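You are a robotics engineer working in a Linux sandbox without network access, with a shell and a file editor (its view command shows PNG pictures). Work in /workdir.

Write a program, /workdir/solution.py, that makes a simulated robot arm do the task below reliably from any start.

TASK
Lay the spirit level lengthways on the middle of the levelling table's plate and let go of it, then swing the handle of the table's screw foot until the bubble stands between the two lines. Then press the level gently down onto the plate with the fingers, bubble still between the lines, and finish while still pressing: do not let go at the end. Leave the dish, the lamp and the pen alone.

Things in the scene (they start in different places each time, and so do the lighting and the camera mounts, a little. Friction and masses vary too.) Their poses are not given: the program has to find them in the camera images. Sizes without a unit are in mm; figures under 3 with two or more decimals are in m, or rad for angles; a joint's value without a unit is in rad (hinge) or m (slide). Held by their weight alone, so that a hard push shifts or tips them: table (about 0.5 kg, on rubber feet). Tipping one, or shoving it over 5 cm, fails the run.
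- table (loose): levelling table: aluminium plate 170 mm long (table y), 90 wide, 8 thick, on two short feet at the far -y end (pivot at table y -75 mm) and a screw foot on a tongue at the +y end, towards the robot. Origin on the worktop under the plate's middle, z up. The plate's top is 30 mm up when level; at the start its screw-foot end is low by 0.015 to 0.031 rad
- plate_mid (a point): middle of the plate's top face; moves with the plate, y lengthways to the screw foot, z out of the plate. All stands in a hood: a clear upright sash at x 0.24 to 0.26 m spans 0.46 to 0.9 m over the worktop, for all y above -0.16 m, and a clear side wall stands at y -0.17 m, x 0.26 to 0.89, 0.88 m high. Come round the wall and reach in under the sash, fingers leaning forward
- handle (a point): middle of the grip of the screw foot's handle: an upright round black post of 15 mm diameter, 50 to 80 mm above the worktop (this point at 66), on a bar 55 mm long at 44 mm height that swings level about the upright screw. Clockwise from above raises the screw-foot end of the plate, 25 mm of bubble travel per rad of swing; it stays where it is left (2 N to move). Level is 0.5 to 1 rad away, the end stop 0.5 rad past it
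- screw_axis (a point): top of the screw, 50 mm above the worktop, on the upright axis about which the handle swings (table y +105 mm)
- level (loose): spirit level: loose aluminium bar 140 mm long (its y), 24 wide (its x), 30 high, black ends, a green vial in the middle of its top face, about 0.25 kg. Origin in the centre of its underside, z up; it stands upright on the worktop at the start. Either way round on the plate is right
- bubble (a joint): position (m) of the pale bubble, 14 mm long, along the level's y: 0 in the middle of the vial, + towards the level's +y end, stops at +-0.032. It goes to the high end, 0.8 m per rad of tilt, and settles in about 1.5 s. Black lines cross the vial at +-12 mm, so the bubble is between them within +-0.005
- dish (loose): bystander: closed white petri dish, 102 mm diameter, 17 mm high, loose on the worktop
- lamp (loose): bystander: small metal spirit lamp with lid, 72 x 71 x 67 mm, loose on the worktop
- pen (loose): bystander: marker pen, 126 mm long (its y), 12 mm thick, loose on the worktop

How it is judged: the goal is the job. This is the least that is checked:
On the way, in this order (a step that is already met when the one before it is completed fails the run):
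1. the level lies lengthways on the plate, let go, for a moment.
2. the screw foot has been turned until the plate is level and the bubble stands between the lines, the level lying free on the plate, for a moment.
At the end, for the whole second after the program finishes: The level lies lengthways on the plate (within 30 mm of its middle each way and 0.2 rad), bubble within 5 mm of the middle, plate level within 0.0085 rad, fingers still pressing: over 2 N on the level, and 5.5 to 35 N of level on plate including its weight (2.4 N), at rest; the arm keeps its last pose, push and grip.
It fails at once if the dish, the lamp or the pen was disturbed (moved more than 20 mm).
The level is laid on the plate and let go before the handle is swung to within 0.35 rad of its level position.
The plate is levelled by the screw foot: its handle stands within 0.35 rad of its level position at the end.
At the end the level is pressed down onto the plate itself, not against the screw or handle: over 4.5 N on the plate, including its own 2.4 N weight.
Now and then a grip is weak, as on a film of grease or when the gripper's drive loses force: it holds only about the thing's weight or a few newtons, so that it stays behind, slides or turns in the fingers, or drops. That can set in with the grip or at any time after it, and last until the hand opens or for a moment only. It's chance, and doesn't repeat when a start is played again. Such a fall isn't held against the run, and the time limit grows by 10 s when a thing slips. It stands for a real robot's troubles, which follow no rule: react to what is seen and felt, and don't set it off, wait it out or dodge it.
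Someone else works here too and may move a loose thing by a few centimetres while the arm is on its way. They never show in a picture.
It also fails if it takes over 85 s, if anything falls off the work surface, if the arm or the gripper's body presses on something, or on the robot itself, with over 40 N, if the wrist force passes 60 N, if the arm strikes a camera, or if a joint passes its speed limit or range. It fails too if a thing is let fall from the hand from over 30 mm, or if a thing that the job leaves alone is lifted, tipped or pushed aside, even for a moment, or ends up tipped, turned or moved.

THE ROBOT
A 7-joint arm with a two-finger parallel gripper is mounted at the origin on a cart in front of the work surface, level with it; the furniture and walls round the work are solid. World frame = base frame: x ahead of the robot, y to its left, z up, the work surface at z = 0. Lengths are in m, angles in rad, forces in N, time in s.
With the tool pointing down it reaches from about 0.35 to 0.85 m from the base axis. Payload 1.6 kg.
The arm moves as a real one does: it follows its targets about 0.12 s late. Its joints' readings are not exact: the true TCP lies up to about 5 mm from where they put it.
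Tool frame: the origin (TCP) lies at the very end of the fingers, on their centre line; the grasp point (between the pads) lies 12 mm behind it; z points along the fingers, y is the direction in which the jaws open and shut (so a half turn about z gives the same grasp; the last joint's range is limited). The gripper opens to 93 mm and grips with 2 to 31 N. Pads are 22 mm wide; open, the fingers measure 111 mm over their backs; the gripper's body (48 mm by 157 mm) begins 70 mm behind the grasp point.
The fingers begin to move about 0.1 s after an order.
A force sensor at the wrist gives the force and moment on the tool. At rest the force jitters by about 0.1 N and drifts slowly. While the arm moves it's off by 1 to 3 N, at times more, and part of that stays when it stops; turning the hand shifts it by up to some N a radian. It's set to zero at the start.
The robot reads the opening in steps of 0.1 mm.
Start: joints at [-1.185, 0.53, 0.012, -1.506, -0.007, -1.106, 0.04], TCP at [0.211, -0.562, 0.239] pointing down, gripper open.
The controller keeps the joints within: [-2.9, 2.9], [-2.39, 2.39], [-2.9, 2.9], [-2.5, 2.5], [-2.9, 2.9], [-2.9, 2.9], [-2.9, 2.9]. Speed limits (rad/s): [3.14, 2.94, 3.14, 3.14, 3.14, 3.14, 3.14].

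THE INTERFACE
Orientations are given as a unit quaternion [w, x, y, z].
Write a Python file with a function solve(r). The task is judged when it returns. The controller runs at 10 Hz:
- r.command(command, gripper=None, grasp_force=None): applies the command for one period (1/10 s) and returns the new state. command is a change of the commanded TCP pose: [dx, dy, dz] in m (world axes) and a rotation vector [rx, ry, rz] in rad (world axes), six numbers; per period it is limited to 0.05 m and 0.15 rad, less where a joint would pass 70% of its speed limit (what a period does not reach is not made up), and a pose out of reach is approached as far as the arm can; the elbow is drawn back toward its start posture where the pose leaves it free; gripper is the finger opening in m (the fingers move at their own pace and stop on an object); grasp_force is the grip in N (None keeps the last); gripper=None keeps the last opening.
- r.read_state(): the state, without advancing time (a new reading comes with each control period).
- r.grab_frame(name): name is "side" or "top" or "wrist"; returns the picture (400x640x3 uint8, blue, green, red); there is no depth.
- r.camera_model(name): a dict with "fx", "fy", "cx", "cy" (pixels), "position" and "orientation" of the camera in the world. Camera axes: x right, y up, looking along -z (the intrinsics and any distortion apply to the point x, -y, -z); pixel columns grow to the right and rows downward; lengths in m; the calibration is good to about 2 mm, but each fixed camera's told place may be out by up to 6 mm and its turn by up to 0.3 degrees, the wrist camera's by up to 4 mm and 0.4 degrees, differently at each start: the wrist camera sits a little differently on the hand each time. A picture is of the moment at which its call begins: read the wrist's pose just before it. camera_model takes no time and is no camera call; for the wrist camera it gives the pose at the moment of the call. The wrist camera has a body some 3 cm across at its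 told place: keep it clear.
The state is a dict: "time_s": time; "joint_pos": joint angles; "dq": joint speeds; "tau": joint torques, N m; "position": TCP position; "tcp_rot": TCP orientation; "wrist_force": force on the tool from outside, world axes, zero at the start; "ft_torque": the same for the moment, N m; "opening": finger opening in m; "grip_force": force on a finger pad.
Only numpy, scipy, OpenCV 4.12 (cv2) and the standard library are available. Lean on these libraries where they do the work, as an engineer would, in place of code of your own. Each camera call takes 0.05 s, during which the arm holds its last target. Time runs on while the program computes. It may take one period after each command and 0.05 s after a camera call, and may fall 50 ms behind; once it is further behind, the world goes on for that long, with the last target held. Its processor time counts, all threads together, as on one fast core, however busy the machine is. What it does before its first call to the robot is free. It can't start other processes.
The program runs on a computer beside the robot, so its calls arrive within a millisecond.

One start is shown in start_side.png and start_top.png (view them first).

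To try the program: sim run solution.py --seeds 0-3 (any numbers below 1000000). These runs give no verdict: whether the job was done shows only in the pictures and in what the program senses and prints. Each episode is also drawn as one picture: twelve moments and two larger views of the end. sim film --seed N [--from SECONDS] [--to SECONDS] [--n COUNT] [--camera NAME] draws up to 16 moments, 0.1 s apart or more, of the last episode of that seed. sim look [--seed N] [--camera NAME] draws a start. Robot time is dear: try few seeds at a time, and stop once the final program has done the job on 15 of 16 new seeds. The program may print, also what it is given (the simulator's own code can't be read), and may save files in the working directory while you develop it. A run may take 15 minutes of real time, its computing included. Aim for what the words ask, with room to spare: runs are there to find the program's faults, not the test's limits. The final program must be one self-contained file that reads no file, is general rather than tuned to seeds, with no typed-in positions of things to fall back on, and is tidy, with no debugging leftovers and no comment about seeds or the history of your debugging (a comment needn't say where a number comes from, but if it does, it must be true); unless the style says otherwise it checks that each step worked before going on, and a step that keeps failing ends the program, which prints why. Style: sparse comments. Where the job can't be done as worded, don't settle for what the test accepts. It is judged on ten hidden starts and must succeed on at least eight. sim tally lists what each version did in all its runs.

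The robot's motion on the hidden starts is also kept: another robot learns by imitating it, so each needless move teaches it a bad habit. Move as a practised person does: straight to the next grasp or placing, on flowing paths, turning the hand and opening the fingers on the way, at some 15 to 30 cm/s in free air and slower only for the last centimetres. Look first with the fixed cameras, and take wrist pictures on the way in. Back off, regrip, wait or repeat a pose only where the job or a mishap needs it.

View /workdir/start_side.png

View /workdir/start_top.png

```bash
cd /workdir; ls -la; sim --help; sim run --help; sim look --help; sim film --help; nproc; python3 -c "import cv2,scipy,sys;print(sys.version,scipy.__version__)"
```

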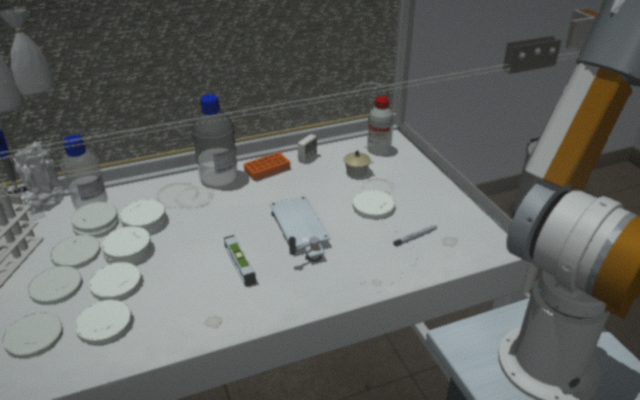

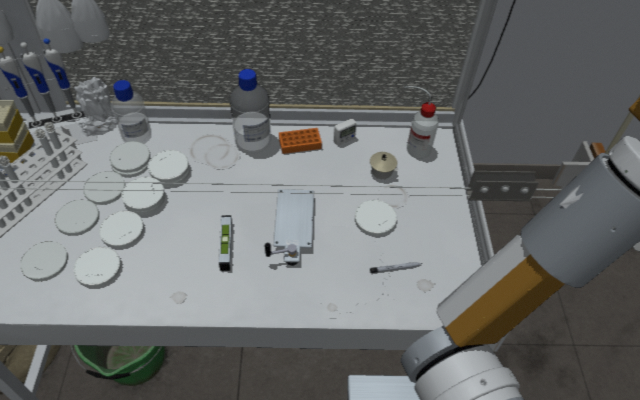

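```text
total 732
drwxr-xr-x  3 agent agent   4096 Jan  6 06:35 .
drwxr-xr-x 23 root  root    4096 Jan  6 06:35 ..
drwxr-xr-x  2 agent agent   4096 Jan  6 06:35 pics
-rw-r--r--  1 agent agent 390420 Jan  1  1970 start_side.png
-rw-r--r--  1 agent agent 343269 Jan  1  1970 start_top.png
usage: sim [-h] {run,look,film,tally} ...

positional arguments:
  {run,look,film,tally}

options:
  -h, --help            show this help message and exit
usage: sim run [-h] [--seeds SEEDS] [--film] program

positional arguments:
  program

options:
  -h, --help     show this help message and exit
  --seeds SEEDS
  --film
usage: sim look [-h] [--seed SEED] [--camera CAMERA]

options:
  -h, --help       show this help message and exit
  --seed SEED
  --camera CAMERA
usage: sim film [-h] [--seed SEED] [--from START] [--to STOP] [--n N]
                [--camera CAMERA]

options:
  -h, --help       show this help message and exit
  --seed SEED
  --from START
  --to STOP
  --n N
  --camera CAMERA
4
3.13.15 (main, Aug  5 2026, 12:25:43) [GCC 15.3.0] 1.16.1
```

```bash
cd /workdir; mkdir -p d; cat > probe.py <<'E'
import numpy as np, cv2, pickle, time
def solve(r):
    s=r.read_state(); print(s)
    out={'s':s}
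    for n in ('side','top','wrist'):
        out[n]=(r.camera_model(n), r.grab_frame(n)); print(n,out[n][0])
    pickle.dump(out,open('/workdir/d/start_%d.pk'%int(time.time()*1000),'wb'))
E
sim run probe.py --seeds 0-1; ls d pics; sim look --seed 2 --camera top;  sim look --seed 2 --camera wrist; sim tally
```

```text
seed 0: ran (1.45 s)
  peaks (forces smoothed over 0.04 s; joint_speed as a share of its limit): {'wrist_N': 0.01, 'joint_speed': 0.0}
  printed:
    {'time_s': 0.0, 'joint_pos': array([-1.18480315,  0.52991572,  0.01187361, -1.50616692, -0.00658389,
           -1.1061283 ,  0.04040458]), 'dq': array([-6.55984857e-04, -4.03609699e-04, -3.30083956e-04,  2.81960439e-05,
           -5.19533100e-05,  7.52464668e-04,  4.43444778e-04]), 'tau': array([-3.52860213e-02, -3.13694733e+01, -1.23465810e+00,  8.60021594e+00,
           -4.13409326e-01, -1.21255835e-03,  3.24187995e-02]), 'position': array([ 0.21064128, -0.56151992,  0.23831808]), 'tcp_rot': array([-2.04600295e-04,  8.21930445e-01, -5.69587795e-01, -2.12737115e-04]), 'wrist_force': array([0., 0., 0.]), 'ft_torque': array([-0.00209853, -0.00135741, -0.00315653]), 'grip_force': 0.0, 'opening': 0.093204}
    side {'fx': 579.9747083715662, 'fy': 579.9747083715662, 'cx': 320.70473968625794, 'cy': 201.71615839417646, 'position': array([-0.49450121,  0.63820785,  0.80682169]), 'orientation': array([-0.48340486, -0.26535059,  0.38868937,  0.73812558])}
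    top {'fx': 570.2886035150005, 'fy': 570.2886035150005, 'cx': 310.0394527493768, 'cy': 197.52456972345843, 'position': array([-0.27355852,  0.26878396,  1.09826468]), 'orientation': array([-0.65915924, -0.22919015,  0.23778966,  0.67560124])}
    wrist {'fx': 346.8215036669452, 'fy': 346.8215036669452, 'cx': 321.9363703221791, 'cy': 203.47345051166184, 'position': array([ 0.22925651, -0.64241186,  0.38980852]), 'orientation': array([-0.17615262,  0.02758181, -0.15059128,  0.97238458])}
seed 1: ran (1.45 s)
  peaks (forces smoothed over 0.04 s; joint_speed as a share of its limit): {'wrist_N': 0.01, 'joint_speed': 0.0}
  printed:
    {'time_s': 0.0, 'joint_pos': array([-1.18480003,  0.52991858,  0.01186926, -1.50617002, -0.00658301,
           -1.10612006,  0.04039842]), 'dq': array([-5.62063637e-04, -1.65083428e-04,  8.95300775e-04,  5.83829376e-04,
            2.86692984e-05,  2.64940211e-04,  6.27453568e-04]), 'tau': array([-3.05607623e-02, -3.13343129e+01, -1.21775521e+00,  8.64207048e+00,
           -3.82088874e-01,  1.22915043e-02,  3.18682820e-02]), 'position': array([ 0.2106413 , -0.56152051,  0.23831548]), 'tcp_rot': array([-2.03421131e-04,  8.21931911e-01, -5.69585680e-01, -2.12149175e-04]), 'wrist_force': array([0., 0., 0.]), 'ft_torque': array([ 0.00311489, -0.00712673,  0.00210852]), 'grip_force': 0.0, 'opening': 0.093204}
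    side {'fx': 579.9747083715662, 'fy': 579.9747083715662, 'cx': 320.70473968625794, 'cy': 201.71615839417646, 'position': array([-0.47691891,  0.64319945,  0.83002426]), 'orientation': array([-0.48374198, -0.25313472,  0.38327586,  0.74499404])}
    top {'fx': 570.2886035150005, 'fy': 570.2886035150005, 'cx': 310.0394527493768, 'cy': 197.52456972345843, 'position': array([-0.27378229,  0.25809336,  1.09378092]), 'orientation': array([-0.64824599, -0.22512412,  0.22818607,  0.69067169])}
    wrist {'fx': 346.8215036669452, 'fy': 346.8215036669452, 'cx': 321.9363703221791, 'cy': 203.47345051166184, 'position': array([ 0.22925617, -0.64241207,  0.38981065]), 'orientation': array([-0.17615262,  0.02758181, -0.15059128,  0.97238458])}
2 run
d:
start_1799217326991.pk
start_1799217327007.pk

pics:
picture: /workdir/pics/look_1.png
picture: /workdir/pics/look_2.png
version 1, probe.py: 2 runs, on seeds 0-1; peak wrist force 0 N, highest fall 0 mm, largest shift of a thing to be left alone 0 mm
The program as it stands hasn't run.
```

View /workdir/pics/look_1.png

View /workdir/pics/look_2.png

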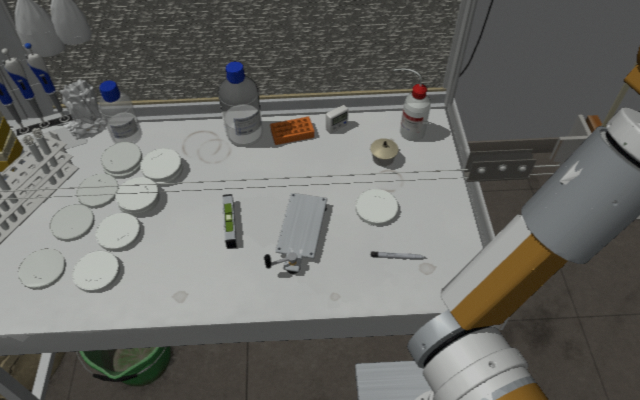

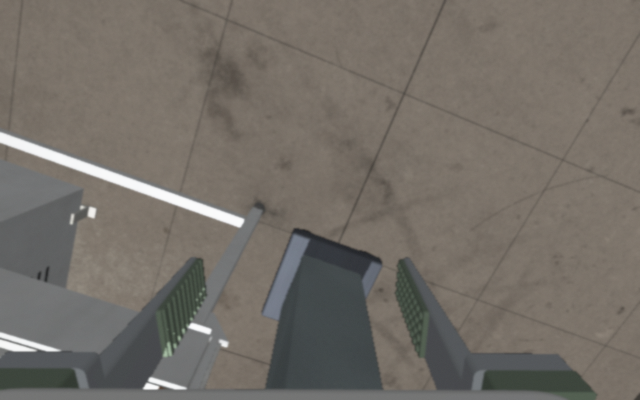

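```bash
cd /workdir; rm d/*; cat > probe.py <<'E'
import numpy as np, cv2, pickle, time
def solve(r):
    s=r.read_state()
    out={'s':s}
    for n in ('side','top'):
        out[n]=(r.camera_model(n), r.grab_frame(n))
    pickle.dump(out,open('/workdir/d/start_%08d.pk'%int(abs(out['top'][0]['position'][0])*1e8),'wb'))
    print(int(abs(out['top'][0]['position'][0])*1e8))
E
sim run probe.py --seeds 0-11 | grep -v peaks | paste - - -
cat > probe2.py <<'E'
import numpy as np, cv2, pickle, time
def solve(r):
    L=[r.read_state()]
    for c,n in (([-.012,.012,0,0,0,0],8),([0,0,-.005,-.05,0,.05],10),([-.01,0,.01,0,.06,0],8),([0,0,0,0,0,0],5)):
        for i in range(n):
            s=r.command(c); s['cmd']=c; s['cam']=r.camera_model('wrist'); L.append(s)
    pickle.dump(L,open('/workdir/d/kin.pk','wb'))
E
sim run probe2.py --seeds 0; ls pics
```

```text
seed 0: ran (1.4 s)	  printed:	    27355851
seed 1: ran (1.4 s)	  printed:	    27378228
seed 2: ran (1.4 s)	  printed:	    28751036
seed 3: ran (1.4 s)	  printed:	    27226005
seed 4: ran (1.4 s)	  printed:	    27159221
seed 5: ran (1.4 s)	  printed:	    29717309
seed 6: ran (1.4 s)	  printed:	    28939303
seed 7: ran (1.4 s)	  printed:	    27246231
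seed 8: ran (1.4 s)	  printed:	    29830143
seed 9: ran (1.4 s)	  printed:	    29957172
seed 10: ran (1.4 s)	  printed:	    28456129
seed 11: ran (1.4 s)	  printed:	    29625509
12 run		
seed 0: stopped at 2.33 s: the arm or the gripper's body pressed on something with over 40 N (arm upper2 on sash_c1) (2.33 s)
  peaks (forces smoothed over 0.04 s; joint_speed as a share of its limit): {'wrist_N': 1.88, 'joint_speed': 0.46}
seed 0 drawn, picture: /workdir/pics/film_15_0.png
1 run
film_15_0.png
look_1.png
look_2.png
```

View /workdir/pics/film_15_0.png

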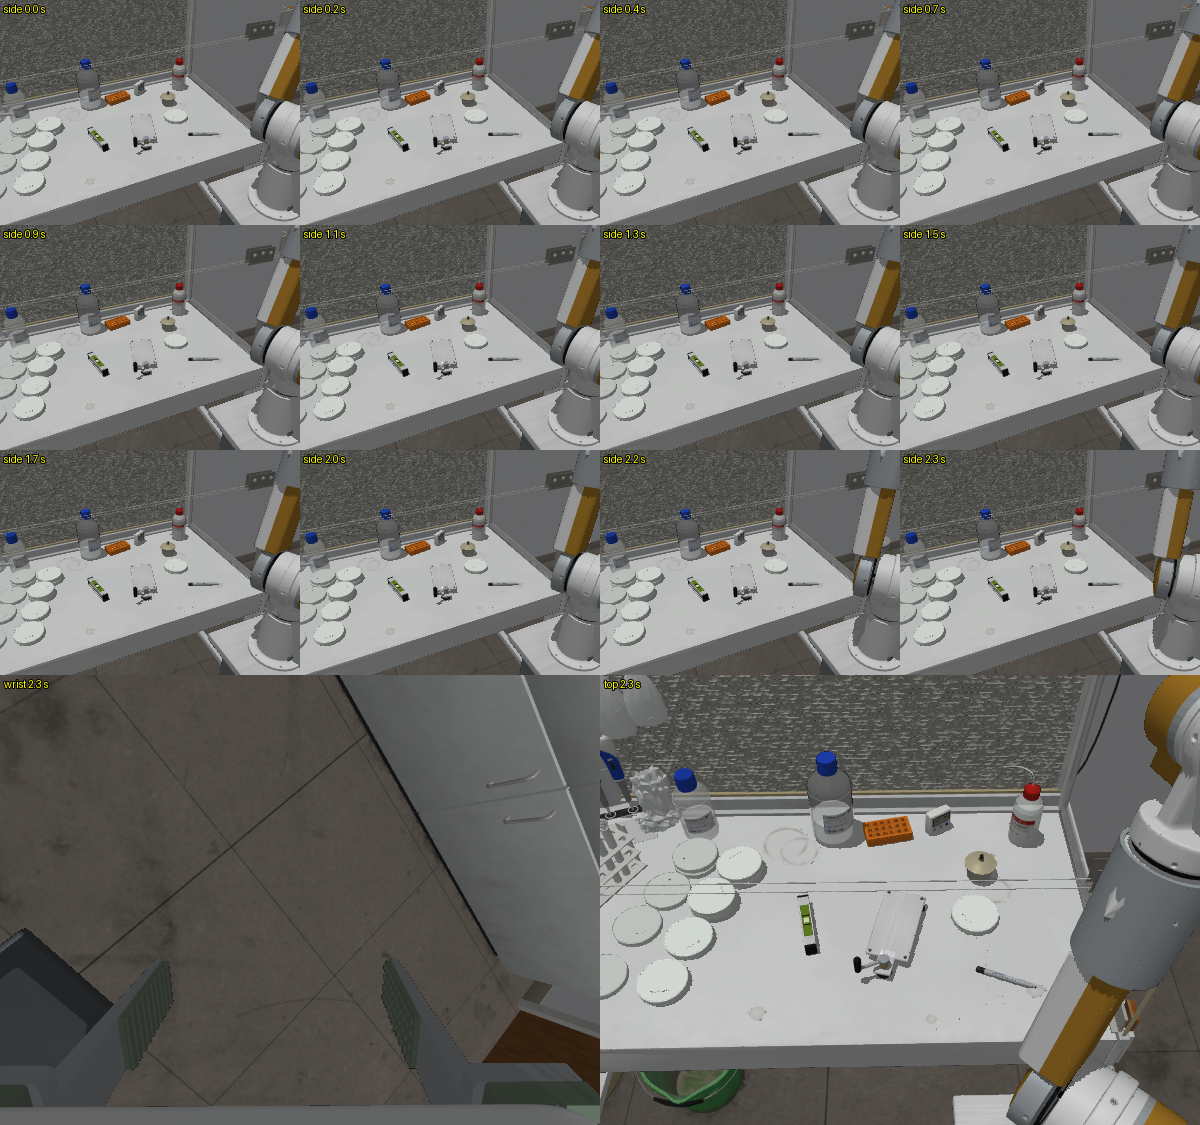

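```bash
cd /workdir; cat > probe2.py <<'E'
import numpy as np, cv2, pickle, time
def solve(r):
    L=[r.read_state()]
    for c,n in (([-.015,.012,0,0,0,0],8),([0,0,.005,-.05,0,0],8),([-.01,0,.0,0,-.06,0],6),([0,0,0,0,0,.1],4),([0,0,0,0,0,0],5)):
        for i in range(n):
            s=r.command(c); s['cmd']=c; s['cam']=r.camera_model('wrist'); L.append(s)
            pickle.dump(L,open('/workdir/d/kin.pk','wb'))
E
sim run probe2.py --seeds 0
cat > rect.py <<'E'
import numpy as np, cv2, pickle, glob
from scipy.spatial.transform import Rotation as Rot
def R(q): return Rot.from_quat(q,scalar_first=True).as_matrix()
def proj(c,P):
    p=(P-c['position'])@R(c['orientation'])
    return np.stack([c['cx']+c['fx']*p[...,0]/-p[...,2], c['cy']+c['fy']*p[...,1]/p[...,2]],-1)
if __name__=='__main__':
  ims=[]
  for f in sorted(glob.glob('d/start*')):
    o=pickle.load(open(f,'rb')); c,im=o['top']
    X,Y=np.meshgrid(np.arange(.75,.25,-.00125),np.arange(.6,-.1,-.00125),indexing='ij')
    uv=proj(c,np.stack([X,Y,X*0+.03],-1)).astype('f4')
    ims.append(cv2.remap(im,uv[...,0],uv[...,1],cv2.INTER_CUBIC))
  cv2.imwrite('pics/rect.png',np.vstack([np.hstack(ims[i:i+3]) for i in range(0,12,3)]))
E
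python3 rect.py
python3 -c "
import pickle,numpy as np
np.set_printoptions(precision=3,suppress=True,linewidth=150)
for s in pickle.load(open('d/kin.pk','rb')): print(round(s['time_s'],2),s['joint_pos'],s['position'],s['wrist_force'])"
```

View /workdir/pics/rect.png

```text
seed 0: ran (4.4 s)
  peaks (forces smoothed over 0.04 s; joint_speed as a share of its limit): {'wrist_N': 1.18, 'joint_speed': 0.55}
seed 0 drawn, picture: /workdir/pics/film_16_0.png
1 run
0.0 [-1.185  0.53   0.012 -1.506 -0.007 -1.106  0.04 ] [ 0.211 -0.562  0.238] [0. 0. 0.]
0.1 [-1.186  0.527  0.011 -1.512 -0.006 -1.102  0.036] [ 0.21  -0.56   0.238] [ 0.686 -1.008  0.297]
0.2 [-1.192  0.508  0.004 -1.548 -0.002 -1.087  0.021] [ 0.199 -0.551  0.237] [-0.657  1.091 -0.268]
0.3 [-1.202  0.48  -0.006 -1.594  0.003 -1.069  0.001] [ 0.183 -0.539  0.238] [-0.677  0.254  0.692]
0.4 [-1.213  0.453 -0.017 -1.638  0.008 -1.051 -0.021] [ 0.168 -0.527  0.239] [-1.029  0.023  0.835]
0.5 [-1.224  0.427 -0.027 -1.681  0.012 -1.034 -0.044] [ 0.153 -0.515  0.239] [-0.063  0.033  0.44 ]
0.6 [-1.236  0.402 -0.037 -1.722  0.017 -1.018 -0.069] [ 0.138 -0.503  0.239] [-0.923 -0.258 -0.046]
0.7 [-1.249  0.378 -0.048 -1.761  0.021 -1.003 -0.094] [ 0.123 -0.491  0.239] [-1.076 -0.095 -0.025]
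0.8 [-1.262  0.354 -0.059 -1.799  0.024 -0.989 -0.12 ] [ 0.108 -0.479  0.239] [-0.686  0.318 -0.701]
0.9 [-1.271  0.33  -0.071 -1.835  0.025 -0.969 -0.138] [ 0.095 -0.469  0.239] [-1.325 -0.107 -0.698]
1.0 [-1.264  0.304 -0.082 -1.866  0.017 -0.928 -0.135] [ 0.09  -0.466  0.243] [-0.23   0.298 -0.99 ]
1.1 [-1.246  0.276 -0.093 -1.896  0.004 -0.879 -0.122] [ 0.09  -0.466  0.248] [-0.04   0.058 -0.545]
1.2 [-1.226  0.248 -0.105 -1.927 -0.012 -0.829 -0.104] [ 0.09  -0.466  0.253] [ 0.731  0.911 -0.777]
1.3 [-1.204  0.222 -0.118 -1.957 -0.033 -0.777 -0.081] [ 0.09  -0.466  0.258] [-1.094 -0.14  -0.525]
1.4 [-1.18   0.196 -0.132 -1.988 -0.057 -0.724 -0.054] [ 0.09  -0.466  0.263] [-0.034  1.314 -0.992]
1.5 [-1.155  0.172 -0.147 -2.02  -0.088 -0.67  -0.02 ] [ 0.09  -0.466  0.268] [ 0.093  0.906 -0.569]
1.6 [-1.127  0.149 -0.163 -2.052 -0.126 -0.616  0.021] [ 0.09  -0.466  0.273] [-0.013  0.984 -0.494]
1.7 [-1.114  0.128 -0.176 -2.079 -0.133 -0.57   0.021] [ 0.09  -0.464  0.277] [ 0.588  0.305 -0.623]
1.8 [-1.165  0.112 -0.171 -2.087 -0.035 -0.55  -0.089] [ 0.083 -0.463  0.278] [-0.211  0.572 -0.694]
1.9 [-1.247  0.104 -0.158 -2.085  0.106 -0.549 -0.249] [ 0.073 -0.463  0.278] [ 0.61  -0.281 -0.457]
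2.0 [-1.336  0.101 -0.147 -2.078  0.256 -0.567 -0.422] [ 0.062 -0.463  0.278] [ 0.015 -0.184 -0.258]
2.1 [-1.422  0.103 -0.142 -2.069  0.4   -0.601 -0.59 ] [ 0.051 -0.463  0.278] [-0.234  0.041  0.355]
2.2 [-1.505  0.112 -0.141 -2.059  0.529 -0.649 -0.744] [ 0.042 -0.463  0.278] [-1.246 -0.193 -0.251]
2.3 [-1.578  0.127 -0.142 -2.047  0.625 -0.706 -0.88 ] [ 0.033 -0.463  0.278] [-0.652  1.312  0.083]
2.4 [-1.628  0.146 -0.135 -2.024  0.663 -0.771 -1.001] [ 0.029 -0.464  0.278] [-0.317  0.253 -1.088]
2.5 [-1.665  0.168 -0.121 -1.997  0.675 -0.836 -1.108] [ 0.03  -0.464  0.278] [-0.475 -0.02  -0.753]
2.6 [-1.697  0.19  -0.105 -1.968  0.675 -0.9   -1.204] [ 0.03  -0.465  0.279] [-0.472 -0.532 -0.59 ]
2.7 [-1.721  0.211 -0.09  -1.942  0.668 -0.948 -1.272] [ 0.03  -0.466  0.278] [-0.581  0.242 -1.087]
2.8 [-1.73   0.218 -0.083 -1.935  0.665 -0.963 -1.295] [ 0.03  -0.466  0.278] [ 0.068 -0.067 -1.013]
2.9 [-1.733  0.217 -0.08  -1.935  0.664 -0.967 -1.3  ] [ 0.031 -0.465  0.278] [ 0.089 -0.157 -0.341]
3.0 [-1.735  0.215 -0.076 -1.935  0.663 -0.968 -1.301] [ 0.031 -0.465  0.279] [-0.25  -0.358 -0.346]
3.1 [-1.738  0.215 -0.073 -1.935  0.662 -0.968 -1.301] [ 0.031 -0.465  0.279] [ 0.179  0.461 -0.535]
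```

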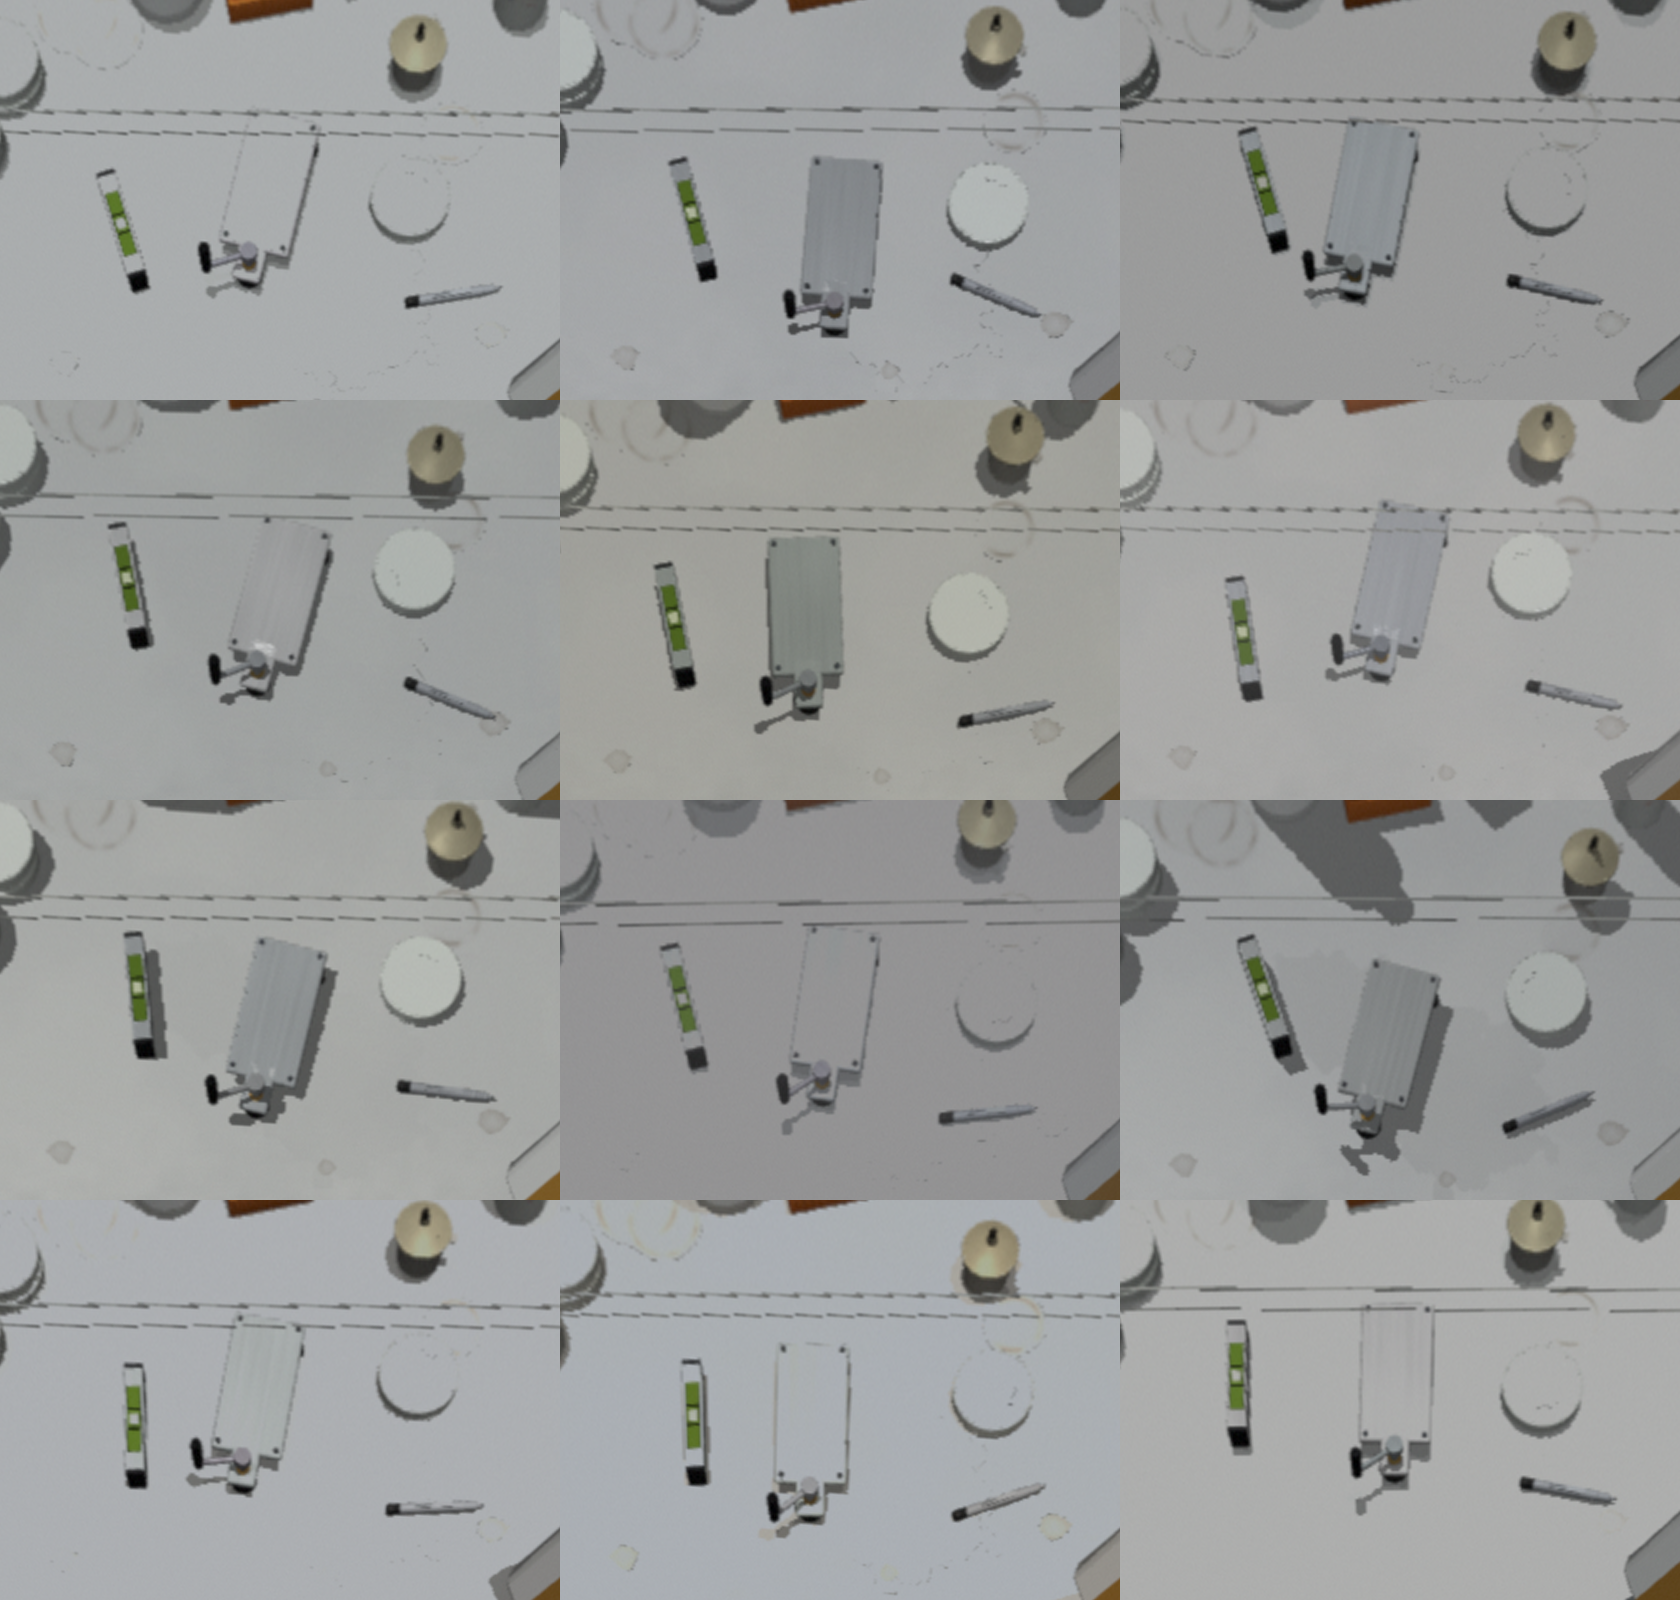

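```bash
cd /workdir; cat > kin.py <<'E'
import numpy as np, pickle
from scipy.spatial.transform import Rotation as Rot
from scipy.optimize import least_squares
np.set_printoptions(precision=4,suppress=True,linewidth=150)
L=pickle.load(open('d/kin.pk','rb'))
AX=np.array([[0,0,1],[0,1,0],[0,0,1],[0,-1,0],[0,0,1],[0,-1,0],[0,0,1.]])
def fk(q,off):
    R=np.eye(3);p=np.zeros(3)
    for i in range(7):
        p=p+R@off[i]; R=R@Rot.from_rotvec(AX[i]*q[i]).as_matrix()
    return p+R@off[7],R
for s in L[::6]:
    p,R=fk(s['joint_pos'],np.zeros((8,3))); Rt=Rot.from_quat(s['tcp_rot'],scalar_first=True).as_matrix()
    print(Rot.from_matrix(R.T@Rt).as_rotvec())
def mk(x):
    o=np.zeros((8,3)); o[1]=[x[4],0,x[0]]; o[3]=[x[5],0,x[1]]; o[5]=[x[6],0,x[2]]; o[7]=[x[7],0,x[3]]; return o
res=least_squares(lambda x:np.concatenate([fk(s['joint_pos'],mk(x))[0]-s['position'] for s in L]),[.36,.42,.4,.3,0,0,0,0]); print(res.x,abs(res.fun).max())
s=L[-1];Rt=Rot.from_quat(s['tcp_rot'],scalar_first=True).as_matrix()
print(Rt.T@(s['cam']['position']-s['position'])); print(Rt.T@Rot.from_quat(s['cam']['orientation'],scalar_first=True).as_matrix())
print(Rot.from_quat(L[0]['tcp_rot'],scalar_first=True).as_matrix())
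E
python3 kin.py
```

View /workdir/pics/film_16_0.png

```text
[ 0.     -0.      3.1416]
[0.     0.     3.1416]
[ 0.      0.     -3.1416]
[ 0.     -0.      3.1416]
[ 0.     -0.      3.1416]
[0.     0.     3.1416]
[ 0.2015  0.673   0.4516  0.4046 -0.1076 -0.0205 -0.0584  0.0358] 0.024524922398447196
[ 0.0822  0.011  -0.1515]
[[-0.0003  0.9533  0.302 ]
 [ 1.      0.0005 -0.0006]
 [-0.0007  0.302  -0.9533]]
[[ 0.3511 -0.9363 -0.0001]
 [-0.9363 -0.3511  0.0006]
 [-0.0006 -0.0001 -1.    ]]
```

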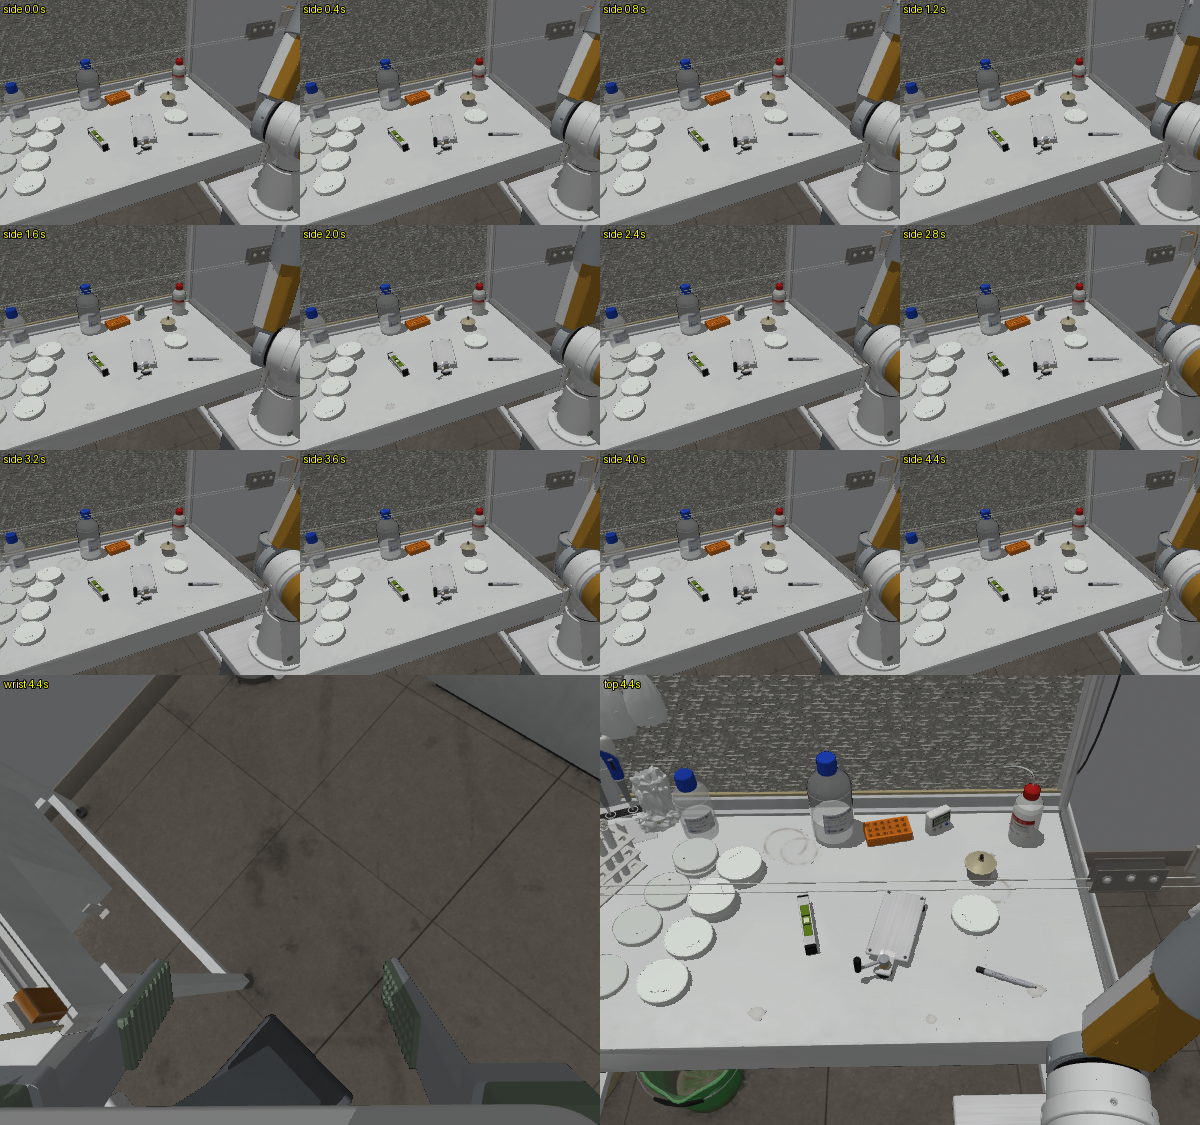

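```bash
cd /workdir; cat >> kin.py <<'E'
print('---')
idx=[(1,0),(1,2),(2,1),(3,0),(3,2),(4,1),(4,0),(5,2),(5,0),(6,1),(6,0),(7,2),(1,1),(3,1),(5,1),(2,0)]
def mk(x):
    o=np.zeros((8,3))
    for v,(i,j) in zip(x,idx): o[i,j]=v
    return o
A=np.array([np.concatenate([fk(s['joint_pos'],mk(e))[0] for s in L]) for e in np.eye(len(idx))]).T
b=np.concatenate([s['position'] for s in L])
x,_,rk,sv=np.linalg.lstsq(A,b,rcond=1e-9); print(mk(x),rk,sv,abs(A@x-b).max())
E
python3 kin.py | sed -n '/---/,$p'
```

```text
---
[[ 0.      0.      0.    ]
 [ 0.      0.0413  0.277 ]
 [-0.      0.0413  0.    ]
 [ 0.     -0.0299  0.5034]
 [-0.     -0.0299  0.    ]
 [-0.     -0.0218  0.385 ]
 [-0.     -0.0219  0.    ]
 [ 0.      0.      0.2999]] 13 [13.7049 12.8969 12.1508  2.0614  1.9338  1.0434  0.9071  0.4188  0.2658  0.2194  0.0697  0.0453  0.023   0.      0.      0.    ] 5.218048215738236e-15
```

```bash
cd /workdir; cat > arm.py <<'E'
import numpy as np, pickle
from scipy.spatial.transform import Rotation as Rot
np.set_printoptions(precision=3,suppress=True,linewidth=170)
AX=np.array([[0,0,1],[0,1,0],[0,0,1],[0,-1,0],[0,0,1],[0,-1,0],[0,0,1.]])
OFF=np.array([[0,0,0],[0,0,.277],[0,.0826,0],[0,0,.5034],[0,-.0598,0],[0,0,.385],[0,-.0437,0],[0,0,.2999]])
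Q0=np.array([-1.1848,0.5299,0.01187,-1.50617,-0.00658,-1.10612,0.0404])
LIM=np.array([2.9,2.39,2.9,2.5,2.9,2.9,2.9]); VM=np.array([3.14,2.94,3.14,3.14,3.14,3.14,3.14])
def rz(a): c,s=np.cos(a),np.sin(a); return np.array([[c,-s,0],[s,c,0],[0,0,1]])
def ry(a): c,s=np.cos(a),np.sin(a); return np.array([[c,0,s],[0,1,0],[-s,0,c]])
FL=np.diag([-1.,-1,1])
def fk(q):
    R=np.eye(3);p=np.zeros(3);P=[];Rs=[]
    for i in range(7):
        p=p+R@OFF[i]; R=R@(rz(q[i]) if i%2==0 else ry(q[i]*AX[i,1])); P.append(p);Rs.append(R)
    t=p+R@OFF[7]; P=np.array(P); Z=np.array([Rs[i]@AX[i] for i in range(7)])
    return t,R@FL,np.vstack([np.cross(Z,t-P).T,Z.T]),P,Rs
def step(q,p,R,k,W=np.ones(7),it=3):
    q=q.copy()
    for i in range(it):
        t,Rt,J,_,_=fk(q); e=np.r_[p-t,Rot.from_matrix(R@Rt.T).as_rotvec()]
        Jp=J.T@np.linalg.inv(J@J.T+1e-6*np.eye(6))
        d=Jp@e
        if i==0: d+=(np.eye(7)-Jp@J)@(k*W*(Q0-q))
        q=np.clip(q+d,-LIM,LIM)
    return q
if __name__=='__main__':
  L=pickle.load(open('d/kin.pk','rb'))
  for a,b in zip(L,L[1:]):
    q=(a['joint_pos']+b['joint_pos'])/2; J=fk(q)[2]; n=np.linalg.svd(J)[2][-1]; n*=np.sign(n[2])
    print(n, '%.4f %.4f %.3f'%(n@(b['joint_pos']-a['joint_pos']), n@(Q0-q), n@(b['joint_pos']-a['joint_pos'])/(n@(Q0-q))))
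E
python3 arm.py
```

```text
[-0.451 -0.125  0.7   -0.16  -0.394  0.031  0.332] -0.0003 0.0001 -2.065
[-0.456 -0.125  0.7   -0.159 -0.389  0.031  0.331] -0.0001 0.0003 -0.199
[-0.467 -0.127  0.7   -0.158 -0.377  0.031  0.329] 0.0001 0.0001 1.133
[-0.479 -0.129  0.701 -0.156 -0.363  0.031  0.324] 0.0001 -0.0005 -0.203
[-0.491 -0.131  0.702 -0.154 -0.349  0.03   0.319] -0.0001 -0.0012 0.077
[-0.503 -0.133  0.703 -0.152 -0.336  0.03   0.312] -0.0003 -0.0021 0.157
[-0.515 -0.135  0.704 -0.151 -0.322  0.029  0.305] -0.0004 -0.0031 0.131
[-0.526 -0.137  0.706 -0.149 -0.308  0.028  0.297] -0.0004 -0.0045 0.098
[-0.537 -0.138  0.706 -0.147 -0.296  0.027  0.289] 0.0004 -0.0067 -0.053
[-0.548 -0.139  0.706 -0.146 -0.286  0.025  0.281] 0.0001 -0.0090 -0.006
[-0.558 -0.14   0.704 -0.144 -0.279  0.022  0.272] -0.0011 -0.0102 0.106
[-0.569 -0.14   0.702 -0.143 -0.272  0.018  0.262] -0.0016 -0.0098 0.166
[-0.579 -0.139  0.7   -0.141 -0.265  0.014  0.253] -0.0019 -0.0083 0.225
[-0.59  -0.139  0.698 -0.14  -0.258  0.01   0.243] -0.0020 -0.0056 0.364
[-0.601 -0.138  0.695 -0.138 -0.251  0.006  0.233] -0.0022 -0.0016 1.394
[-0.612 -0.137  0.693 -0.136 -0.243  0.001  0.221] -0.0025 0.0039 -0.630
[-0.623 -0.136  0.691 -0.134 -0.233 -0.001  0.209] -0.0089 0.0134 -0.662
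[-0.633 -0.134  0.691 -0.132 -0.22   0.005  0.195] -0.0041 0.0208 -0.196
[-0.639 -0.132  0.694 -0.131 -0.204  0.016  0.182] 0.0051 0.0147 0.348
[-0.643 -0.131  0.699 -0.131 -0.188  0.028  0.169] 0.0055 -0.0013 -4.127
[-0.645 -0.13   0.703 -0.129 -0.174  0.04   0.156] 0.0051 -0.0212 -0.242
[-0.644 -0.131  0.707 -0.128 -0.164  0.052  0.147] 0.0050 -0.0417 -0.120
[-0.641 -0.132  0.712 -0.127 -0.159  0.066  0.142] 0.0049 -0.0583 -0.083
[-0.634 -0.134  0.715 -0.128 -0.159  0.08   0.142] 0.0027 -0.0651 -0.041
[-0.626 -0.135  0.719 -0.129 -0.162  0.092  0.146] 0.0035 -0.0621 -0.056
[-0.617 -0.136  0.722 -0.13  -0.167  0.103  0.152] 0.0030 -0.0540 -0.056
[-0.609 -0.135  0.725 -0.131 -0.172  0.112  0.16 ] 0.0045 -0.0430 -0.105
[-0.603 -0.135  0.727 -0.132 -0.176  0.117  0.165] 0.0037 -0.0360 -0.103
[-0.603 -0.135  0.727 -0.133 -0.176  0.118  0.165] 0.0031 -0.0380 -0.081
[-0.603 -0.134  0.728 -0.133 -0.174  0.117  0.164] 0.0039 -0.0443 -0.089
[-0.604 -0.134  0.728 -0.133 -0.173  0.117  0.164] 0.0041 -0.0499 -0.081
```

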